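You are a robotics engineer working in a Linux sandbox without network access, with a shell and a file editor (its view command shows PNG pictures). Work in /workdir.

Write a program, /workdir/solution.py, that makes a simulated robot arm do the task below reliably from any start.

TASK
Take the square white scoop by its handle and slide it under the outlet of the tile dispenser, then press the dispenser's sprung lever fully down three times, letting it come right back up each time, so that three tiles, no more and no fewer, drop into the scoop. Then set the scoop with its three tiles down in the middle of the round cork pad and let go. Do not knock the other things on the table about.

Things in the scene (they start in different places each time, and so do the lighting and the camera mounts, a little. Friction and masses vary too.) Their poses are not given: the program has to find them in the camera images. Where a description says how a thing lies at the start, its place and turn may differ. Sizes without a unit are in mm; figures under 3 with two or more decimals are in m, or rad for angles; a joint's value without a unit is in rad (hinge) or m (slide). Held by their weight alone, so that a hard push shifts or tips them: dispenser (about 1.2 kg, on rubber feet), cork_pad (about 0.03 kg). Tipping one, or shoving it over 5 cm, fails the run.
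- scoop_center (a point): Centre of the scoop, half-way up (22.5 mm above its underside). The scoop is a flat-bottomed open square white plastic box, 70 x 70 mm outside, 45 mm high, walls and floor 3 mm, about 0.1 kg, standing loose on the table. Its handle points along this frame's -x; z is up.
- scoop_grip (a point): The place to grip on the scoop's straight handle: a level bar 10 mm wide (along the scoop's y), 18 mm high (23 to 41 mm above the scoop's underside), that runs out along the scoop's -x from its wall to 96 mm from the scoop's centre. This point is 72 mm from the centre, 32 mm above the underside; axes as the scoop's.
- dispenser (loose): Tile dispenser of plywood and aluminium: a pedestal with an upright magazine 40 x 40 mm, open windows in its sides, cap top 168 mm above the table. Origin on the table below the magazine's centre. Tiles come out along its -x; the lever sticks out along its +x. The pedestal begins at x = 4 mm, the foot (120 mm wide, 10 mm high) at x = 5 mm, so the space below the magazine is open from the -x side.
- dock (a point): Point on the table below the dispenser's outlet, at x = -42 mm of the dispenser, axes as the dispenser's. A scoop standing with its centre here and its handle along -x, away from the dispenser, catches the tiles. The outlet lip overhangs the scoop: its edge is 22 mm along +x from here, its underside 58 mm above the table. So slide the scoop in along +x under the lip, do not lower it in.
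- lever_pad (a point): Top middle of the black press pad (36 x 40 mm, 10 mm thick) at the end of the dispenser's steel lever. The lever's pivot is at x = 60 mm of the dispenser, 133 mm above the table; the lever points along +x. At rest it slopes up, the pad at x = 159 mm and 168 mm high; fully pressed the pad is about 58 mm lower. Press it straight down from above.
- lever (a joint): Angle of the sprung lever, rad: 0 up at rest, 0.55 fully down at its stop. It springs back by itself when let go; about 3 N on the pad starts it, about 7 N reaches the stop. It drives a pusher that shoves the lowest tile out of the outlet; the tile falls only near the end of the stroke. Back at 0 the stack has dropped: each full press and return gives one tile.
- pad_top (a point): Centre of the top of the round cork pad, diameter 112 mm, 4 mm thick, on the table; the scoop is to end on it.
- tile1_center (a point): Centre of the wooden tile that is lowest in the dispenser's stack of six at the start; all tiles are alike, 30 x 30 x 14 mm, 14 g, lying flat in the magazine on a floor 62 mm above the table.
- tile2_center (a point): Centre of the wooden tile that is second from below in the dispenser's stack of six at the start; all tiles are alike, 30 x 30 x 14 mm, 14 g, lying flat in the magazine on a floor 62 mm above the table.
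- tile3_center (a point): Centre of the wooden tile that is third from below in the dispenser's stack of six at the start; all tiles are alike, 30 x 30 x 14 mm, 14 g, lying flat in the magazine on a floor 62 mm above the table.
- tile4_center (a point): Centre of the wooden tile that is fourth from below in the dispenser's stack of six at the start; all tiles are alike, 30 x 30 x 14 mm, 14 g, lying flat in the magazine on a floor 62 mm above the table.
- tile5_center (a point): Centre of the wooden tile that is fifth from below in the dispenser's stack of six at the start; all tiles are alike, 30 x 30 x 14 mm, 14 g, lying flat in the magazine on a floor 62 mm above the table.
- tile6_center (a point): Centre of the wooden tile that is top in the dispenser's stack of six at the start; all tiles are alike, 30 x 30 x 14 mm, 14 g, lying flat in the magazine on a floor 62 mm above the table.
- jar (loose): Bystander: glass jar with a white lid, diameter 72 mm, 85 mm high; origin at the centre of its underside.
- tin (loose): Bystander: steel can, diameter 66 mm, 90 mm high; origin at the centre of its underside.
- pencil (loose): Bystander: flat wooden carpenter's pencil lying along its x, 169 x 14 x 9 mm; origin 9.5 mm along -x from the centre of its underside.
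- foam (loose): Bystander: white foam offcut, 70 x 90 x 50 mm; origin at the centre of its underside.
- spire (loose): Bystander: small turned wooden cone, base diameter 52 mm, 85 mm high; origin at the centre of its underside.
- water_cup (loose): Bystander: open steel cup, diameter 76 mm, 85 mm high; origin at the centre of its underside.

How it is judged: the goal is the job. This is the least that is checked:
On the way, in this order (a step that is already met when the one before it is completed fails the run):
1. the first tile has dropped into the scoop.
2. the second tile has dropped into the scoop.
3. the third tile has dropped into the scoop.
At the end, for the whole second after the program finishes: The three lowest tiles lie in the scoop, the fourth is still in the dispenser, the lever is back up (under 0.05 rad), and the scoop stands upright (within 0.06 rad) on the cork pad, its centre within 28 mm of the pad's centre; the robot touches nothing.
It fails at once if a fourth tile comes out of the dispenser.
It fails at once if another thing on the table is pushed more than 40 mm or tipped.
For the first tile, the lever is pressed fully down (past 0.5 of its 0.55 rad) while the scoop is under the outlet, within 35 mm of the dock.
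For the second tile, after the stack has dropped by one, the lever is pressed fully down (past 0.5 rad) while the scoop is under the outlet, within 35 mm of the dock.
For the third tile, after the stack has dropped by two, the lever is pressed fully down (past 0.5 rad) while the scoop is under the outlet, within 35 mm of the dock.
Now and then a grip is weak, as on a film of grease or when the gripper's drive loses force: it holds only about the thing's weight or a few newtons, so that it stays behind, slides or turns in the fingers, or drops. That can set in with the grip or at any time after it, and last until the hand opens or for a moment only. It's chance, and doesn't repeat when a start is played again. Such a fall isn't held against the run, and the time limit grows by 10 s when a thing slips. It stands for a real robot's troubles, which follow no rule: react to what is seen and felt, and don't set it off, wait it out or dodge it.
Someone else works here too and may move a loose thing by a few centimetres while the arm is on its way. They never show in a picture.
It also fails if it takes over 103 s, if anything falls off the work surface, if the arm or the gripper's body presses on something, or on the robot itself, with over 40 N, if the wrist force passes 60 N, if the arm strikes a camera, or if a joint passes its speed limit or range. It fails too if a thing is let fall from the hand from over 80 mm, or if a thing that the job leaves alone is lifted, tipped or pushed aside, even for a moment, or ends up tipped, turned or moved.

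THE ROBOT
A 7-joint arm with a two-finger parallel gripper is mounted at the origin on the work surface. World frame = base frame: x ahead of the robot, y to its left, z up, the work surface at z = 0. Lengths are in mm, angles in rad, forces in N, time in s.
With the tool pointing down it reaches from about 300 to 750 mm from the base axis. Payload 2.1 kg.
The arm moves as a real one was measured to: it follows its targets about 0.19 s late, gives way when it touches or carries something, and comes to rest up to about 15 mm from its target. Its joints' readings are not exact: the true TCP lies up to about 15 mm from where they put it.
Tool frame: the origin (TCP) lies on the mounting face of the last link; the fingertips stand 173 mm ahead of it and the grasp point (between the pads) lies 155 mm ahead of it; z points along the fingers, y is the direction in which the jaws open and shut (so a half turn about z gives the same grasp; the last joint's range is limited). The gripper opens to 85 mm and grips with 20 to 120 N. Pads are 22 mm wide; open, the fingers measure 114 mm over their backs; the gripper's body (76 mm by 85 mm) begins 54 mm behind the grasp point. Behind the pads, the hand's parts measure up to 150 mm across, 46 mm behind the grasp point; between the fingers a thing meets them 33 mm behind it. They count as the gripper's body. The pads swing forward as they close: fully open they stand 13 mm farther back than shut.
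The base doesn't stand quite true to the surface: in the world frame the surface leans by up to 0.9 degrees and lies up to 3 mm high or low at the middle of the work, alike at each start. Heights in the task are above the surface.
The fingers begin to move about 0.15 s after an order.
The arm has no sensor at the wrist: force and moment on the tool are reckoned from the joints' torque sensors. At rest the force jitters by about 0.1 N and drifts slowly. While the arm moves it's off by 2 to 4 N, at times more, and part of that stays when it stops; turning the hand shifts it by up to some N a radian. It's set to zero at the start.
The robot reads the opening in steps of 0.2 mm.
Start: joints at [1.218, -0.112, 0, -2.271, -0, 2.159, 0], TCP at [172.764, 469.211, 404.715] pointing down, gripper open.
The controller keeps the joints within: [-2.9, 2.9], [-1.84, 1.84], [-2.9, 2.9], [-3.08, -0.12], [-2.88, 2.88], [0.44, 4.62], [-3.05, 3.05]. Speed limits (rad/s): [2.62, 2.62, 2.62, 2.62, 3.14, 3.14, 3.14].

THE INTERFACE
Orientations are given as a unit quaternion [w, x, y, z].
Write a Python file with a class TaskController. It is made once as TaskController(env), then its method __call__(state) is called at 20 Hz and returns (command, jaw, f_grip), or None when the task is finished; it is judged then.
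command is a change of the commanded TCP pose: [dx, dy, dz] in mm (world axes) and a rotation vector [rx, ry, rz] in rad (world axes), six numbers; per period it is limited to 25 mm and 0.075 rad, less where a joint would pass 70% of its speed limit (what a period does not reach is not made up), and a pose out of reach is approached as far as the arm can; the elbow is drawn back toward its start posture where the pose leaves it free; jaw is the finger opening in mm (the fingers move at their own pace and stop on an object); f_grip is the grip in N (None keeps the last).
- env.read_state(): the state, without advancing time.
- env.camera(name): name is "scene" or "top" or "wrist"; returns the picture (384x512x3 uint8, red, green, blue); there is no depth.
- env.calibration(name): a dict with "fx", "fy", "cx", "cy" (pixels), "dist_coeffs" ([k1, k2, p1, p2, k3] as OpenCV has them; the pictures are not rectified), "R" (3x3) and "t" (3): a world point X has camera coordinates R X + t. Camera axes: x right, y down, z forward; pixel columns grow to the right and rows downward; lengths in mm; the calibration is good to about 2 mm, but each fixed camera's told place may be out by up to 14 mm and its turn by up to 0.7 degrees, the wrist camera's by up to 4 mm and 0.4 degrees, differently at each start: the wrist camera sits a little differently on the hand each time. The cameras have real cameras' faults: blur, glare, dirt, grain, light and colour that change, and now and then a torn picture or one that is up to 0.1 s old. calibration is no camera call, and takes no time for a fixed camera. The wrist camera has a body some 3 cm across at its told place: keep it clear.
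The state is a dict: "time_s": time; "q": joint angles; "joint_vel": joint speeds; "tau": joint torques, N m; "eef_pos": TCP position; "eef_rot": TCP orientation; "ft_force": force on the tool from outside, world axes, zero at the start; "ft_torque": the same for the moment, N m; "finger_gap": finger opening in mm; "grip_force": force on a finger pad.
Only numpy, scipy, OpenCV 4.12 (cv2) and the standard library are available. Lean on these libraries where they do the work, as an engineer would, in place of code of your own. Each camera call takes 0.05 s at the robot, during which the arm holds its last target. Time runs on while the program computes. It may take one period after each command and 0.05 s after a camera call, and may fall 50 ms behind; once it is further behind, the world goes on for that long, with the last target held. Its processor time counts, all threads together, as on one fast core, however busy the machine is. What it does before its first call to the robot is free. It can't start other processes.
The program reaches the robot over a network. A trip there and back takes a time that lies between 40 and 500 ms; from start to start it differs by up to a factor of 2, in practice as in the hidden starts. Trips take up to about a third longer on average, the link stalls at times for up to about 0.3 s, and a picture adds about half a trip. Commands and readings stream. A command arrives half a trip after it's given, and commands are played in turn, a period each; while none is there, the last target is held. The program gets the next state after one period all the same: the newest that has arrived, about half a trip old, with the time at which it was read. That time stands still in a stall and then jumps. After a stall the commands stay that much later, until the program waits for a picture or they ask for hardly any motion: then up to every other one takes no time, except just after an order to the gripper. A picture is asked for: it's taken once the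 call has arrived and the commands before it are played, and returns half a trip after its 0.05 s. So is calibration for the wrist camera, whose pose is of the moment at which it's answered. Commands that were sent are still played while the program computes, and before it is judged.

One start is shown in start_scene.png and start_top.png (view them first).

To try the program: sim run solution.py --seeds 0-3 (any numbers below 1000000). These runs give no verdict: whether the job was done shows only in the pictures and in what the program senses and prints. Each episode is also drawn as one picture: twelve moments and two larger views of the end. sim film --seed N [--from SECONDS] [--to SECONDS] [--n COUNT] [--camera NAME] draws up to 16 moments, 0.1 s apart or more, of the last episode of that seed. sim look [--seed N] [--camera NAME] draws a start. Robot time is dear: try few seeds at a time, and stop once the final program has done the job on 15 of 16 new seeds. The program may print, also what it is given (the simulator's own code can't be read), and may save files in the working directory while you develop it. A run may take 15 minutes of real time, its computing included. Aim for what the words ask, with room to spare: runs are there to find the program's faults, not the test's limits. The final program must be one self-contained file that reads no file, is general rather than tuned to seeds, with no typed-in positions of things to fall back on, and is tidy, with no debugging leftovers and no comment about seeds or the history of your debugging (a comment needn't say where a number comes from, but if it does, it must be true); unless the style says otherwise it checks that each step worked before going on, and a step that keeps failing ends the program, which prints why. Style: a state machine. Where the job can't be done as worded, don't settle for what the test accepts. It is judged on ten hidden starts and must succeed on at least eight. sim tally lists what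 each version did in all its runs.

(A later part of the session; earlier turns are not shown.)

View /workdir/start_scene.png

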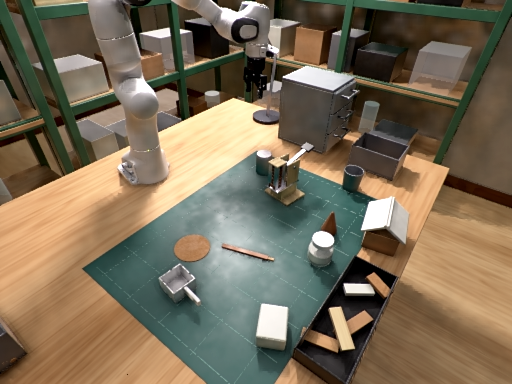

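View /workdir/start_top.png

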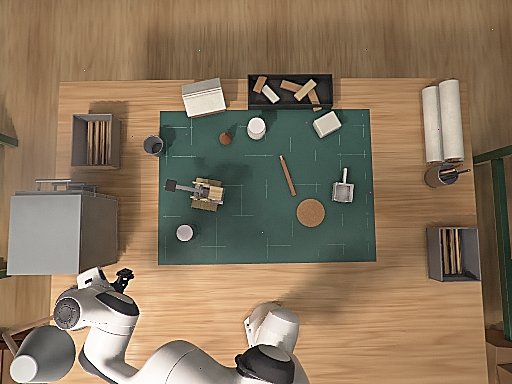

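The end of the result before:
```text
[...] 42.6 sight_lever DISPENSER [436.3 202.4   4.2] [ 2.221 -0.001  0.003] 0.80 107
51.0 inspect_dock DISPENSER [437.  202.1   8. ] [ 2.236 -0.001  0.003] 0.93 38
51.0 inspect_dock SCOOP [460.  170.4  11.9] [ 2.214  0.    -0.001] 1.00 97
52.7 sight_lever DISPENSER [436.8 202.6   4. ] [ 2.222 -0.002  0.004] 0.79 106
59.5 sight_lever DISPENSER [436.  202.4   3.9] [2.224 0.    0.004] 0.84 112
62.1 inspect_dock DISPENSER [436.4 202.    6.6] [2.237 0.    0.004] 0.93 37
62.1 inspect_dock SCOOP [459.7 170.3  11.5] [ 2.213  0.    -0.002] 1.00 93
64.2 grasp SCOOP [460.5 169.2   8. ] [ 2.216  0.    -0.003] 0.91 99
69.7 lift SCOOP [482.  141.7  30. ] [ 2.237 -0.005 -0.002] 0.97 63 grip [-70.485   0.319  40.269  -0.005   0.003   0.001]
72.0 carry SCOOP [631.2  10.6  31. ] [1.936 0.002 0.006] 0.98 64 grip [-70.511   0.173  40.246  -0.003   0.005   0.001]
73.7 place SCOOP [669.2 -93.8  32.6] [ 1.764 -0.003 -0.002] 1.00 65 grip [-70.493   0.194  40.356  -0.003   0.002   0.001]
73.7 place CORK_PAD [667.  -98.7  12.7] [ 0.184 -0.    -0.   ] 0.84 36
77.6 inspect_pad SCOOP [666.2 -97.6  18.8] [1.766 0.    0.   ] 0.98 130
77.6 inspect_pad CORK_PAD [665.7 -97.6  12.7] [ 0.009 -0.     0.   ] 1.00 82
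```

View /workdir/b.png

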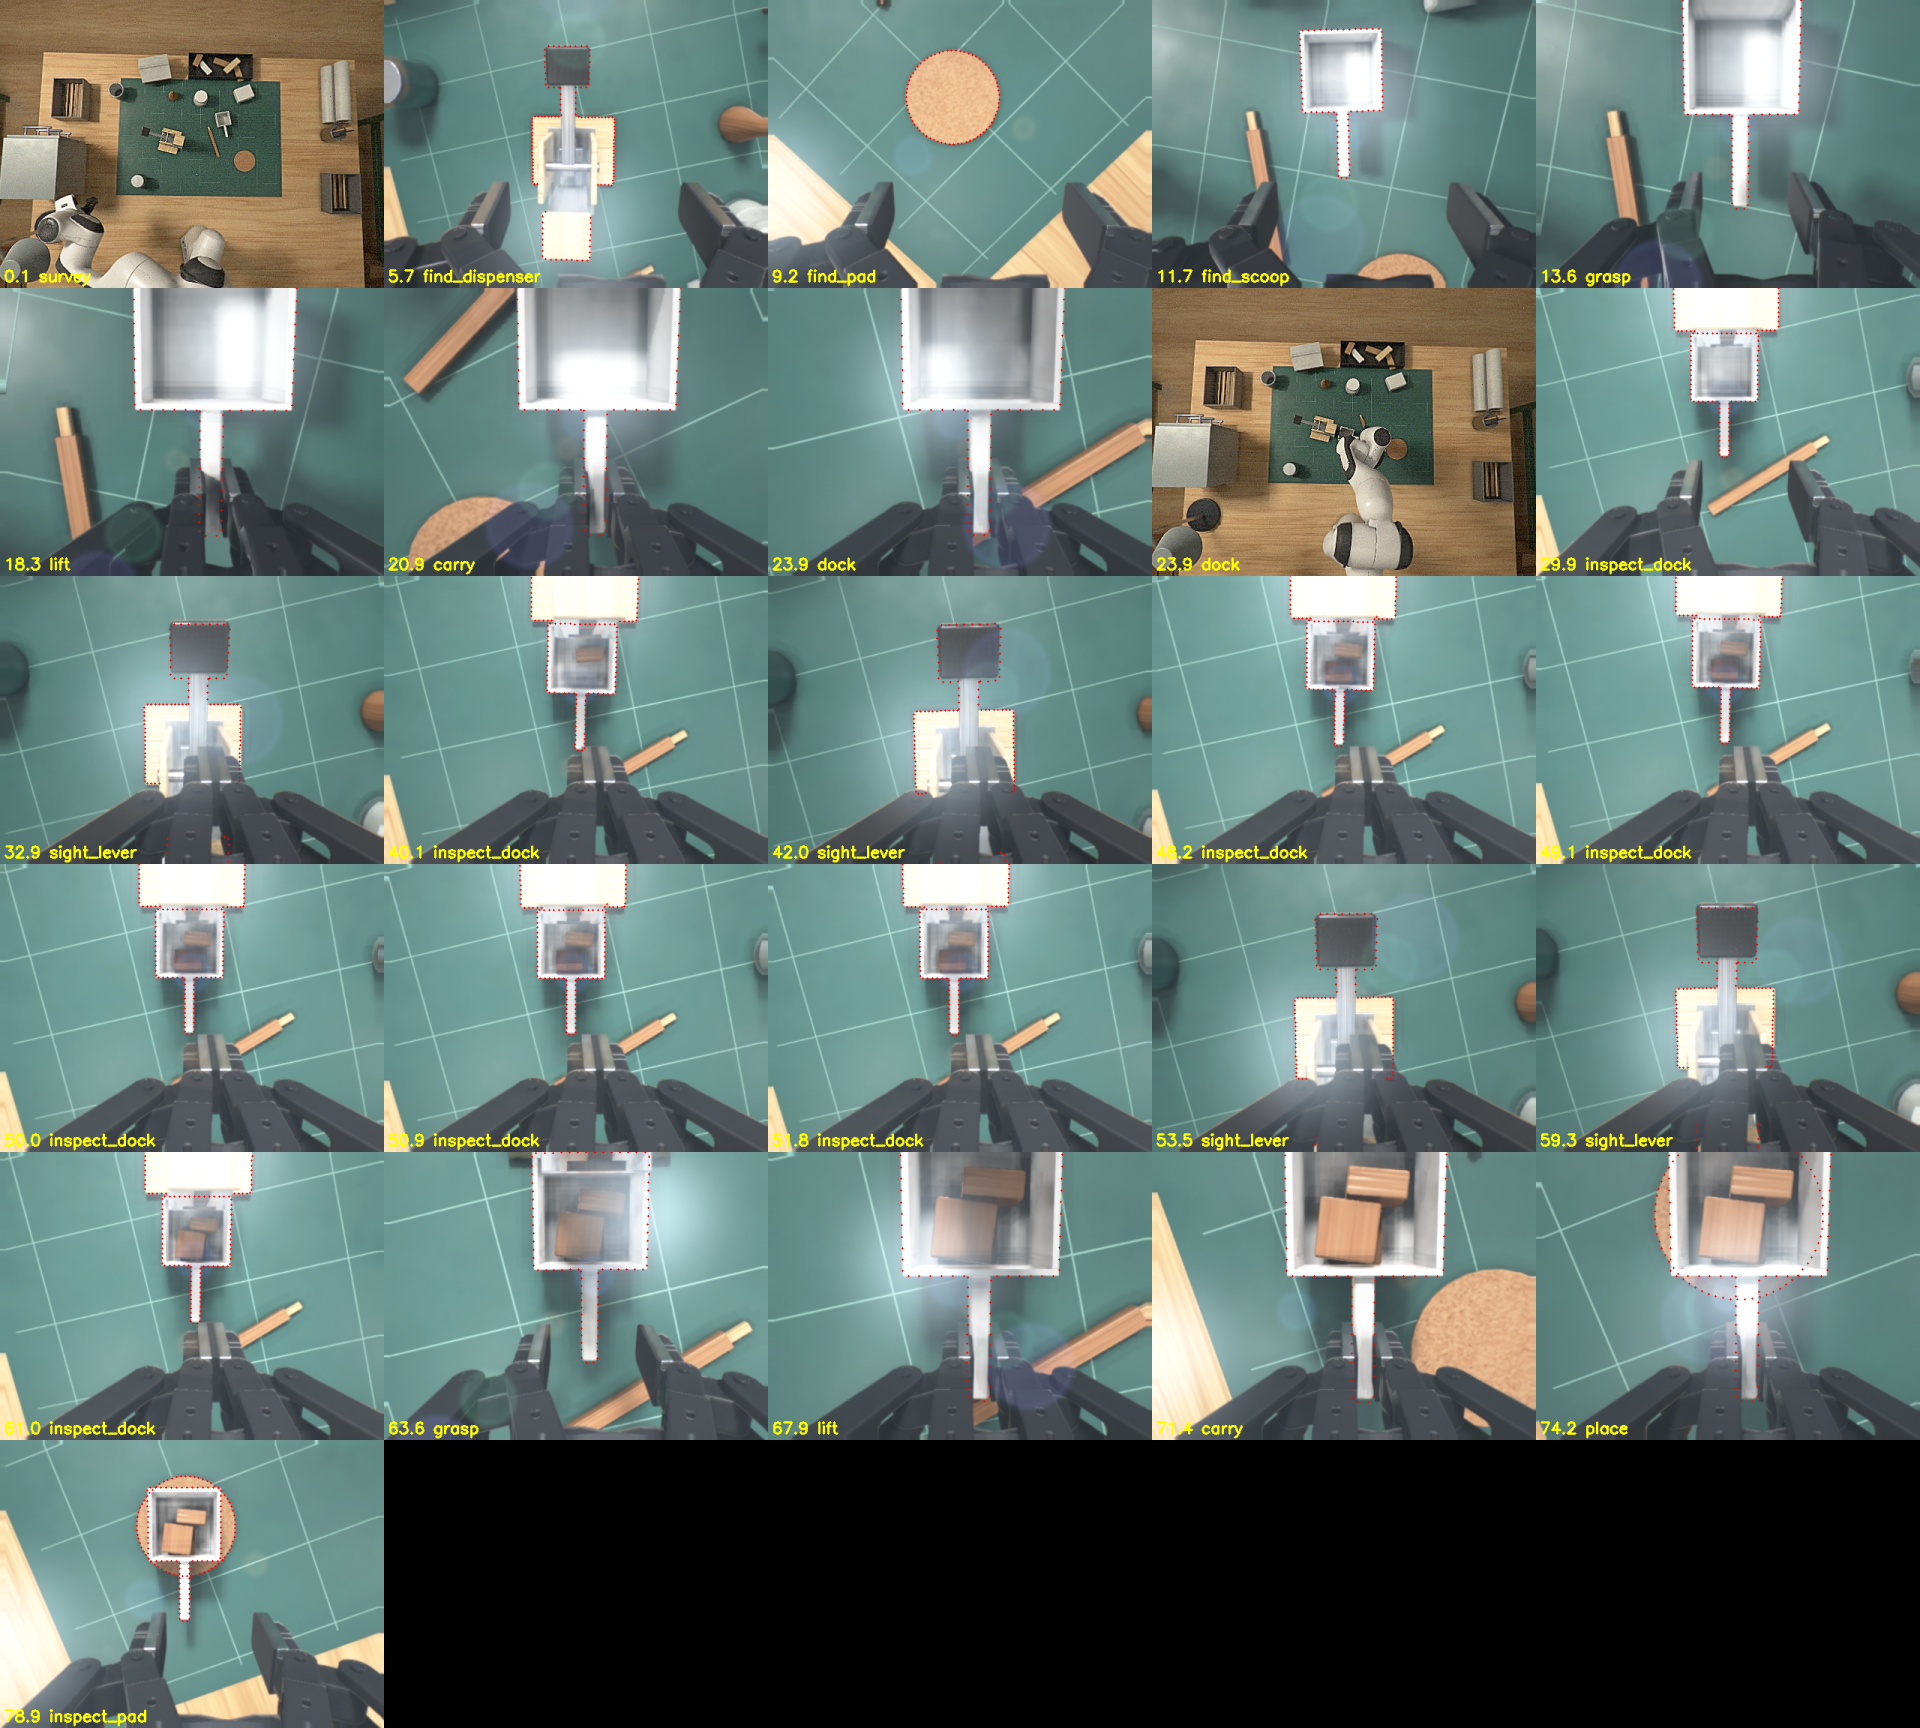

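```bash
cd /workdir; cat > t2.py <<'E'
from show import *
from scipy.optimize import least_squares
import glob
V=[];rows=[]
for s in (1,2,3):
    D=pickle.load(open(f'd/s{s}.pkl','rb')); r=[]
    for d in D['views']:
        if d['st'] in('sight_lever','find_dispenser'): V.append((mk(d),d['fits'][0][3][0]))
out=[]
for v,T in V[:3]+V[4:7]+V[9:11]:
    c=v.project(apply(T,[[159,0,168]]))[0].astype(int); x0,y0=c[0]-80,max(c[1]-55,0)
    o=cv2.resize(v.rgb[y0:y0+260,x0:x0+160,::-1].astype(np.uint8),None,fx=3,fy=3,interpolation=cv2.INTER_CUBIC)
    for u in v.project(apply(T,silhouette(DISPENSER,apply(inv(T),v.eye),4)[0])): cv2.circle(o,tuple(np.round((u-(x0,y0))*3+1).astype(int).tolist()),1,(0,0,255),-1)
    out.append(o)
cv2.imwrite('a.png',np.vstack([np.hstack(out[:4]),np.hstack(out[4:])]))
E
python3 t2.py; python3 tr.py 3 22 41 3
```

View /workdir/a.png

```text
22.04 carry [-147.6    0.2   61. ] [-150.9   -2.1   55.7] b [ 1.7 -3.8  8.4] F [-0.3 -4.2 -2.7] 7.7 98
22.20 carry [-147.6    0.2   61. ] [-151.3   -2.9   57.8] b [ 0.5 -3.5  9.4] F [-0.8 -4.5 -2.8] 7.7 98
22.76 dock [-143.3    0.2   59.6] [-152.    -3.1   61.7] b [-0.9 -3.1  9.3] F [-0.9 -4.  -2.5] 7.7 98
22.90 dock [-137.1    0.3   55. ] [-152.    -3.1   61.7] b [-2.4 -2.7  9.1] F [-0.9 -3.9 -2.5] 7.7 98
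23.06 dock [-136.5    0.3   46.8] [-149.4   -2.2   60.4] b [-3.5 -2.5  9.1] F [ 1.  -4.4 -1.9] 7.7 98
23.21 dock [-136.5    0.3   43.3] [-142.1    0.6   56.8] b [-3.8 -2.5  9.6] F [ 0.6 -2.7 -2.4] 7.7 98
23.36 dock [-136.5    0.3   43.3] [-138.1    4.2   52.6] b [-3.5 -1.7  9.7] F [ 1.1 -3.6 -2.2] 7.7 98
23.50 dock [-136.5    0.3   43.3] [-138.1    6.6   50. ] b [-2.5 -0.4  9.7] F [ 0.6 -3.7 -3.5] 7.7 98
23.65 dock [-136.5    0.3   43.3] [-138.6    6.7   49.2] b [-1.4  1.1  9.7] F [ 0.5 -3.5 -3.4] 7.7 98
23.80 dock [-136.5    0.3   43.3] [-138.2    5.1   49.2] b [-0.5  2.4  9.1] F [-0.7 -3.4 -3.2] 7.7 98
23.96 dock [-136.5    0.3   43.3] [-137.3    3.1   49.5] b [0.1 3.2 7.5] F [-1.  -3.4 -2.5] 7.7 98
24.11 dock [-136.5    0.3   43.3] [-136.5    1.6   49.7] b [0.4 3.5 5.8] F [-0.8 -3.5 -2.8] 7.7 98
24.26 dock [-136.5    0.3   43.3] [-135.8    0.8   49.3] b [0.7 3.6 4.2] F [-1.5 -3.3 -2.5] 7.7 98
24.41 dock [-136.5    0.3   43.3] [-135.5    0.4   48. ] b [0.9 3.4 2.8] F [-1.4 -2.9 -2.3] 7.7 98
24.56 dock [-136.5    0.3   43.3] [-135.3    0.4   46.1] b [1.1 3.2 1.8] F [-1.2 -3.  -2.4] 7.7 98
24.70 dock [-133.5    0.3   43.3] [-135.4    0.7   44.5] b [1.3 3.  1.4] F [-1.2 -3.2 -2.2] 7.7 98
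24.85 dock [-127.5    0.3   43.3] [-135.5    1.1   43.2] b [1.5 3.2 1.3] F [-1.4 -3.3 -2.8] 7.7 98
25.00 dock [-121.5    0.3   43.3] [-133.6    0.4   42.7] b [1.6 3.2 1.5] F [-1.2 -3.  -2.9] 7.7 98
25.16 dock [-115.8    0.3   43.3] [-128.1   -1.5   41.9] b [1.4 3.  1.7] F [-1.6 -2.9 -2.5] 7.7 98
25.31 dock [-113.5    0.3   43.3] [-122.6   -3.7   41.2] b [0.7 2.5 2.3] F [-0.8 -3.6 -1.4] 7.7 98
25.45 dock [-113.5    0.3   43.3] [-118.5   -5.    41.1] b [-0.4  1.7  2.9] F [-0.8 -3.9 -0.7] 7.7 98
25.61 dock [-113.5    0.3   43.3] [-114.8   -4.8   41. ] b [-1.5  0.8  3.5] F [-0.6 -3.8 -2.2] 7.7 98
25.76 dock [-113.5    0.3   43.3] [-113.5   -3.6   41. ] b [-2.4  0.1  4.1] F [-0.8 -3.6 -1.8] 7.7 98
25.90 dock [-113.5    0.3   43.3] [-113.3   -2.2   41. ] b [-3.  -0.4  4.8] F [-0.4 -3.7 -1.9] 7.7 98
26.04 dock [-113.5    0.3   43.3] [-113.3   -0.6   41.1] b [-3.3 -0.6  5.4] F [-0.6 -3.4 -2.8] 7.7 98
26.20 dock [-113.5    0.3   43.3] [-113.4    0.8   41.3] b [-3.2 -0.6  5.9] F [-0.4 -2.8 -3.3] 7.7 98
26.36 dock [-113.5    0.3   43.3] [-113.5    1.8   41.5] b [-3.  -0.5  6.4] F [-0.7 -2.6 -3.5] 7.7 98
26.51 dock [-113.5    0.3   43.3] [-113.5    2.2   41.7] b [-2.6 -0.1  6.9] F [-0.6 -2.5 -3.9] 7.7 98
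26.66 dock [-113.5    0.3   43.3] [-113.5    2.2   42. ] b [-2.2  0.2  7.3] F [-0.4 -2.6 -3.8] 7.7 98
26.81 dock [-113.5    0.3   42.9] [-113.4    1.9   42.4] b [-1.9  0.4  7.5] F [-0.6 -3.2 -4. ] 7.7 98
26.95 dock [-113.5    0.3   39. ] [-113.3    1.6   42.8] b [-1.9  0.4  7.5] F [-0.4 -3.2 -3.9] 7.7 98
27.09 dock [-113.5    0.3   35.6] [-113.2    1.4   42.9] b [-1.9  0.4  7.5] F [-0.5 -3.2 -3.9] 7.7 98
27.26 dock [-113.5    0.3   35.3] [-113.8    2.1   42.1] b [-1.9  0.4  7.5] F [-0.8 -3.6 -4. ] 7.7 98
27.41 dock [-113.5    0.3   35.3] [-114.     2.7   41.5] b [-1.9  0.4  7.5] F [-1.4 -4.1 -1.9] 7.7 98
27.55 release [-113.5    0.3   35.3] [-114.     2.7   41.5] b [-1.9  0.4  7.5] F [-1.7 -3.9 -2.1] 7.7 98
27.71 release [-113.5    0.3   35.3] [-114.     2.7   41.4] b [-1.9  0.4  7.5] F [-1.6 -4.2 -2. ] 7.7 98
27.86 back_off [-113.5    0.3   42.8] [-114.1    2.9   41.2] b [-1.9  0.4  7.5] F [-1.4 -4.6 -3.1] 28.5 0
28.01 back_off [-113.5    0.3   70.3] [-114.2    3.1   41.1] b [-1.9  0.4  7.5] F [-1.4 -4.7 -2.9] 46.0 0
28.16 back_off [-113.5    0.3   97.8] [-115.     2.3   42.9] b [-1.9  0.4  7.5] F [-1.7 -4.2 -4.2] 46.0 0
28.29 back_off [-113.5    0.3  105.3] [-116.4    0.6   55.3] b [-1.9  0.4  7.5] F [-0.3 -4.8 -4.4] 46.0 0
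28.44 inspect_dock [-112.6   -1.3  121.5] [-117.2   -0.8   82.7] b [-2.6  1.   7.5] F [ 0.4 -3.1 -3.6] 46.0 0
28.61 inspect_dock [-110.4   -5.3  161.9] [-117.3   -1.7  108.7] b [-3.6  1.6  7.5] F [ 0.5 -3.8 -2.6] 46.0 0
28.75 inspect_dock [-108.1   -9.4  203. ] [-114.6   -0.7  120.4] b [-4.1  2.2  7.4] F [-0.2 -3.6 -4.4] 46.0 0
28.91 inspect_dock [-107.2  -11.   219.8] [-109.9   -3.6  146.6] b [-3.9  2.2  7.4] F [-0.3 -4.8 -5.6] 46.0 0
29.06 inspect_dock [-107.2  -11.   220. ] [-106.   -10.6  189.7] b [-3.9  1.4  7.5] F [-0.  -3.8 -1.7] 46.0 0
29.19 inspect_dock [-107.2  -11.   220. ] [-103.5  -13.8  220.3] b [-3.9  0.2  7.5] F [-1.2 -2.3 -2. ] 46.0 0
29.36 sight_lever [-104.5  -10.9  220.1] [-102.5  -12.8  230.5] b [-3.6 -0.9  5.6] F [-2.5 -3.6 -2. ] 46.0 0
29.74 sight_lever [-80.1  -9.6 221.3] [-104.5  -10.   228.1] b [-3.3 -1.   3.7] F [-0.6 -3.  -1.4] 46.0 0
29.90 sight_lever [-31.4  -6.9 223.7] [-102.8  -10.5  227.7] b [-3.2 -0.8  1.8] F [-0.1 -4.  -0.6] 38.8 0
30.06 sight_lever [ 25.4  -3.8 226.6] [-89.5 -11.4 223.7] b [-3.4 -0.8  0.5] F [ 0.8 -5.5 -0.2] 15.3 0
30.21 sight_lever [ 71.5  -1.3 228.8] [-52.5 -12.3 219. ] b [-4.  -1.4  0.9] F [ 1.1 -5.5 -2.5] 0.0 0
30.36 sight_lever [ 93.2  -0.1 229.9] [  4.8 -13.2 219.3] b [-5.2 -2.8  2.4] F [ 1.4 -4.5 -3.7] 0.0 0
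30.51 sight_lever [ 95.   0. 230.] [ 62.4  -9.8 223.4] b [-6.9 -4.3  3.9] F [-3.3 -2.6 -4.1] 0.0 0
30.66 sight_lever [ 95.   0. 230.] [ 94.9  -2.7 227.8] b [-8.  -5.1  4.7] F [-2.1 -2.2 -2.4] 0.0 0
30.80 sight_lever [ 95.   0. 230.] [ 99.9   3.1 230.4] b [-6.9 -5.9  4.8] F [-1.5 -2.2 -1.2] 0.0 0
30.96 sight_lever [ 95.   0. 230.] [ 94.7   6.6 231.4] b [-5.4 -5.3  4.5] F [-1.  -3.  -0.3] 0.0 0
31.11 sight_lever [ 95.   0. 230.] [ 91.7   7.7 231.3] b [-4.  -3.8  4.1] F [-0.7 -3.1 -1.3] 0.0 0
31.26 sight_lever [ 95.   0. 230.] [ 91.2   7.3 231.1] b [-3.  -1.9  3.8] F [-0.9 -3.3 -1.4] 0.0 0
31.41 sight_lever [ 95.   0. 230.] [ 91.6   6.6 231.5] b [-2.2 -0.1  3.4] F [-1.1 -3.2 -1.5] 0.0 0
31.56 sight_lever [ 95.   0. 230.] [ 92.5   6.2 231.9] b [-1.3  1.6  2.9] F [-0.9 -3.3 -1.8] 0.0 0
31.71 sight_lever [ 95.   0. 230.] [ 93.7   6.  232.2] b [-0.3  2.9  2.4] F [-0.9 -4.  -1.6] 0.0 0
31.85 sight_lever [ 95.   0. 230.] [ 94.8   6.  232.3] b [0.9 4.  1.8] F [-0.9 -4.5 -1.3] 0.0 0
32.01 sight_lever [ 95.   0. 230.] [ 95.8   6.  232.2] b [2.3 4.9 1.1] F [-0.2 -3.7 -1.6] 0.0 0
32.42 press [106.8  -0.4 230.1] [ 97.    4.5 232.6] b [3.6 5.5 1.2] F [-1.4 -4.1 -1.9] 0.0 0
32.56 press [133.8  -0.2 222.7] [ 97.2   3.9 232.3] b [4.5 6.3 1.3] F [-1.7 -4.7 -2.1] 0.0 0
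32.72 press [156.6  -0.  210.9] [103.    2.3 230.7] b [5.3 6.9 1.4] F [-0.4 -5.3 -0.9] 0.0 0
32.87 press [162.2   0.  199.9] [122.8  -1.2 226.4] b [5.4 7.  1.4] F [ 0.7 -5.6 -2.1] 0.0 0
33.00 press [162.2   0.  198.8] [147.1  -4.4 218.9] b [4.7 6.3 1.1] F [-0.5 -2.3 -0.9] 0.0 0
33.17 press [162.2   0.  198.8] [162.7  -4.9 204.6] b [3.9 5.1 0.8] F [-1.5 -2.1 -1.6] 0.0 0
33.32 press [162.2   0.  198.8] [162.1  -4.5 196.8] b [3.  4.3 1.1] F [-0.3 -2.7 -2.2] 0.0 0
33.47 press [162.2   0.  198.8] [159.6  -4.6 195.9] b [1.8 3.9 1.8] F [-1.1 -4.  -2.4] 0.0 0
33.60 press [162.2   0.  198.8] [158.8  -4.7 195.9] b [0.2 3.9 2.6] F [-1.2 -3.8 -2.8] 0.0 0
33.76 press [162.2   0.  198.8] [159.7  -4.5 195.8] b [-1.2  3.7  3.4] F [-1.2 -3.7 -3.1] 0.0 0
33.92 press [162.2   0.  198.8] [161.2  -4.1 195.4] b [-2.4  3.4  4.3] F [-0.9 -3.5 -3.1] 0.0 0
34.07 press [162.2   0.  198.8] [162.4  -3.8 195.1] b [-3.2  2.8  5.3] F [-0.7 -3.4 -3.2] 0.0 0
34.22 press [162.2   0.  198.8] [163.2  -3.1 195.3] b [-3.8  2.   6.3] F [-0.2 -3.3 -3.1] 0.0 0
34.36 press [162.2   0.  198.8] [163.5  -2.3 196.2] b [-4.1  1.4  7.1] F [ 0.  -2.8 -3. ] 0.0 0
34.51 press [162.2   0.  198.8] [163.6  -1.3 197.4] b [-4.3  0.8  7.6] F [ 0.1 -2.5 -3.6] 0.0 0
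34.67 press [162.2  -0.  188.3] [163.6  -0.5 198.6] b [-4.3  0.8  7.6] F [ 0.1 -2.8 -3.9] 0.0 0
34.82 press [162.2  -0.1 177.8] [163.5   0.1 198.9] b [-4.3  0.8  7.6] F [ 0.5 -2.5 -3. ] 0.0 0
34.97 press [162.2  -0.1 167.3] [162.7   1.4 194.9] b [-4.3  0.8  7.6] F [ 0.1 -3.6 -3.2] 0.0 0
35.11 press [162.2  -0.2 156.8] [162.3   3.6 188.1] b [-4.3  0.8  7.6] F [-1.6 -2.6 -0.3] -0.0 1
35.27 press [162.2  -0.2 146.5] [164.2   3.5 181.2] b [-4.3  0.8  7.6] F [-3.1 -2.5  0.6] -0.0 1
35.42 press [162.2  -0.2 137.6] [166.    3.5 173. ] b [-4.3  0.8  7.6] F [-3.5 -2.6  3.4] -0.0 2
35.55 press [162.2  -0.3 130.8] [167.2   3.3 164.8] b [-4.3  0.8  7.6] F [-2.9 -2.4  3.6] -0.0 2
35.72 press [162.2  -0.3 126.3] [167.7   3.1 154.9] b [-4.3  0.8  7.6] F [-1.6 -3.7  4.9] -0.0 3
35.87 press [162.2  -0.3 123.7] [167.6   3.  147.6] b [-4.3  0.8  7.6] F [-1.  -3.5  4.2] -0.0 3
36.00 press [162.2  -0.3 121.9] [167.2   2.9 142.9] b [-4.3  0.8  7.6] F [-1.7 -3.1  3.8] -0.0 3
36.15 press [162.2  -0.3 120.1] [166.8   2.9 139.7] b [-4.3  0.8  7.6] F [-2.9 -3.5  3.9] -0.0 3
36.32 press [162.2  -0.3 118.3] [166.5   2.8 137.9] b [-4.3  0.8  7.6] F [-3.2 -3.6  4. ] -0.0 3
36.47 press [162.2  -0.3 116.5] [166.3   2.8 136.5] b [-4.3  0.8  7.6] F [-3.4 -3.1  4.5] -0.0 3
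36.62 press [162.2  -0.3 114.7] [166.    2.8 135. ] b [-4.3  0.8  7.6] F [-2.9 -3.3  4.7] -0.0 3
36.77 press [162.2  -0.3 112.9] [165.7   2.8 133.4] b [-4.3  0.8  7.6] F [-2.7 -3.8  4.6] -0.0 3
36.91 press [162.2  -0.3 111.1] [165.7   2.6 132.2] b [-4.3  0.8  7.6] F [-3.8 -4.8  7.6] -0.0 5
37.07 press [162.2  -0.3 113.4] [165.8   2.4 132.2] b [-4.3  0.8  7.6] F [-3.5 -4.6  7.4] -0.0 4
37.22 press [162.2  -0.3 134.4] [165.8   2.3 132.1] b [-4.3  0.8  7.6] F [-3.5 -4.9  8.8] -0.0 5
37.37 press [162.2  -0.2 155.4] [165.8   2.1 132.5] b [-4.3  0.8  7.6] F [-4.3 -5.8  4.9] 0.0 3
37.52 press [162.2  -0.1 176.4] [166.6   2.3 137.7] b [-4.3  0.8  7.6] F [-1.8 -3.8  2. ] -0.0 3
37.67 press [162.2  -0.1 197.4] [167.8   2.5 153.4] b [-4.3  0.8  7.6] F [-2.  -6.3 -0.1] 0.0 2
37.81 press [162.2  -0.  217.5] [166.3   2.6 172.8] b [-4.3  0.8  7.6] F [-2.2 -6.3 -0.6] 0.0 1
37.96 inspect_dock [154.1  -0.3 220. ] [164.7   1.3 193.8] b [-3.7  0.6  7.5] F [-2.2 -3.6 -3. ] 0.0 0
38.11 inspect_dock [121.5  -1.7 220. ] [166.5   0.6 213.2] b [-2.9 -0.   7.5] F [-1.8 -3.6 -2.1] 0.0 0
38.26 inspect_dock [ 67.3  -4.1 220. ] [161.9   0.6 223.5] b [-2.4 -0.5  6.9] F [-2.2 -5.  -1.4] 0.0 0
38.42 inspect_dock [ 10.3  -6.5 220. ] [136.1   1.6 223.7] b [-2.  -0.2  5.9] F [-2.  -3.2 -2.9] 0.0 0
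38.57 inspect_dock [-46.6  -9.  220. ] [ 86.4   1.8 225. ] b [-1.1  0.6  4.7] F [-1.5 -2.7 -2.4] 0.0 0
38.72 inspect_dock [-88.8 -10.8 220. ] [ 26.2   1.2 226.6] b [0.2 1.7 3. ] F [ 0.1 -2.8 -2.3] 0.0 0
38.87 inspect_dock [-106.7  -11.5  220. ] [-31.1  -0.2 227.1] b [1.9 3.  1.1] F [-2.  -4.5 -1.6] 0.0 0
39.02 inspect_dock [-107.2  -11.6  220. ] [-77.8  -2.6 225.7] b [ 3.6  4.2 -0.6] F [ 0.  -5.1 -0.6] 0.0 0
39.16 inspect_dock [-107.2  -11.6  220. ] [-102.4   -6.5  222.1] b [ 4.9  5.2 -1.5] F [ 0.4 -4.4 -0.4] 0.0 0
39.32 inspect_dock [-107.2  -11.6  220. ] [-107.7  -12.   217.5] b [ 5.1  5.6 -1.2] F [-0.1 -3.7 -0.5] 0.0 0
39.47 inspect_dock [-107.2  -11.6  220. ] [-104.9  -16.4  215.3] b [ 4.4  4.9 -0.1] F [-0.3 -2.9 -1.6] 0.0 0
39.62 inspect_dock [-107.2  -11.6  220. ] [-103.9  -18.2  215.2] b [3.4 3.5 1.3] F [-0.7 -3.1 -0.5] 0.0 0
39.76 inspect_dock [-107.2  -11.6  220. ] [-105.2  -17.9  215.8] b [2.4 1.9 2.5] F [-1.  -3.4 -0.1] 0.0 0
39.92 inspect_dock [-107.2  -11.6  220. ] [-107.3  -17.   215.9] b [1.3 0.8 3.6] F [-1.8 -3.3  0. ] 0.0 0
40.07 inspect_dock [-107.2  -11.6  220. ] [-109.2  -16.2  215.8] b [-0.   0.3  4.8] F [-1.6 -3.5 -0.5] 0.0 0
40.22 inspect_dock [-107.2  -11.6  220. ] [-110.5  -15.6  215.8] b [-1.4  0.2  5.9] F [-1.7 -3.4 -1. ] 0.0 0
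40.36 inspect_dock [-107.2  -11.6  220. ] [-111.2  -15.4  216.2] b [-2.8  0.4  7. ] F [-1.9 -3.8 -1.4] 0.0 0
40.52 inspect_dock [-107.2  -11.6  220. ] [-111.3  -15.4  217.8] b [-4.3  0.6  7.7] F [-1.6 -4.4 -1.4] 0.0 0
40.93 sight_lever [-91.  -10.6 220.8] [-110.7  -15.5  222.1] b [-5.8  0.8  7.3] F [-2.7 -3.7 -1.3] 0.0 0
```

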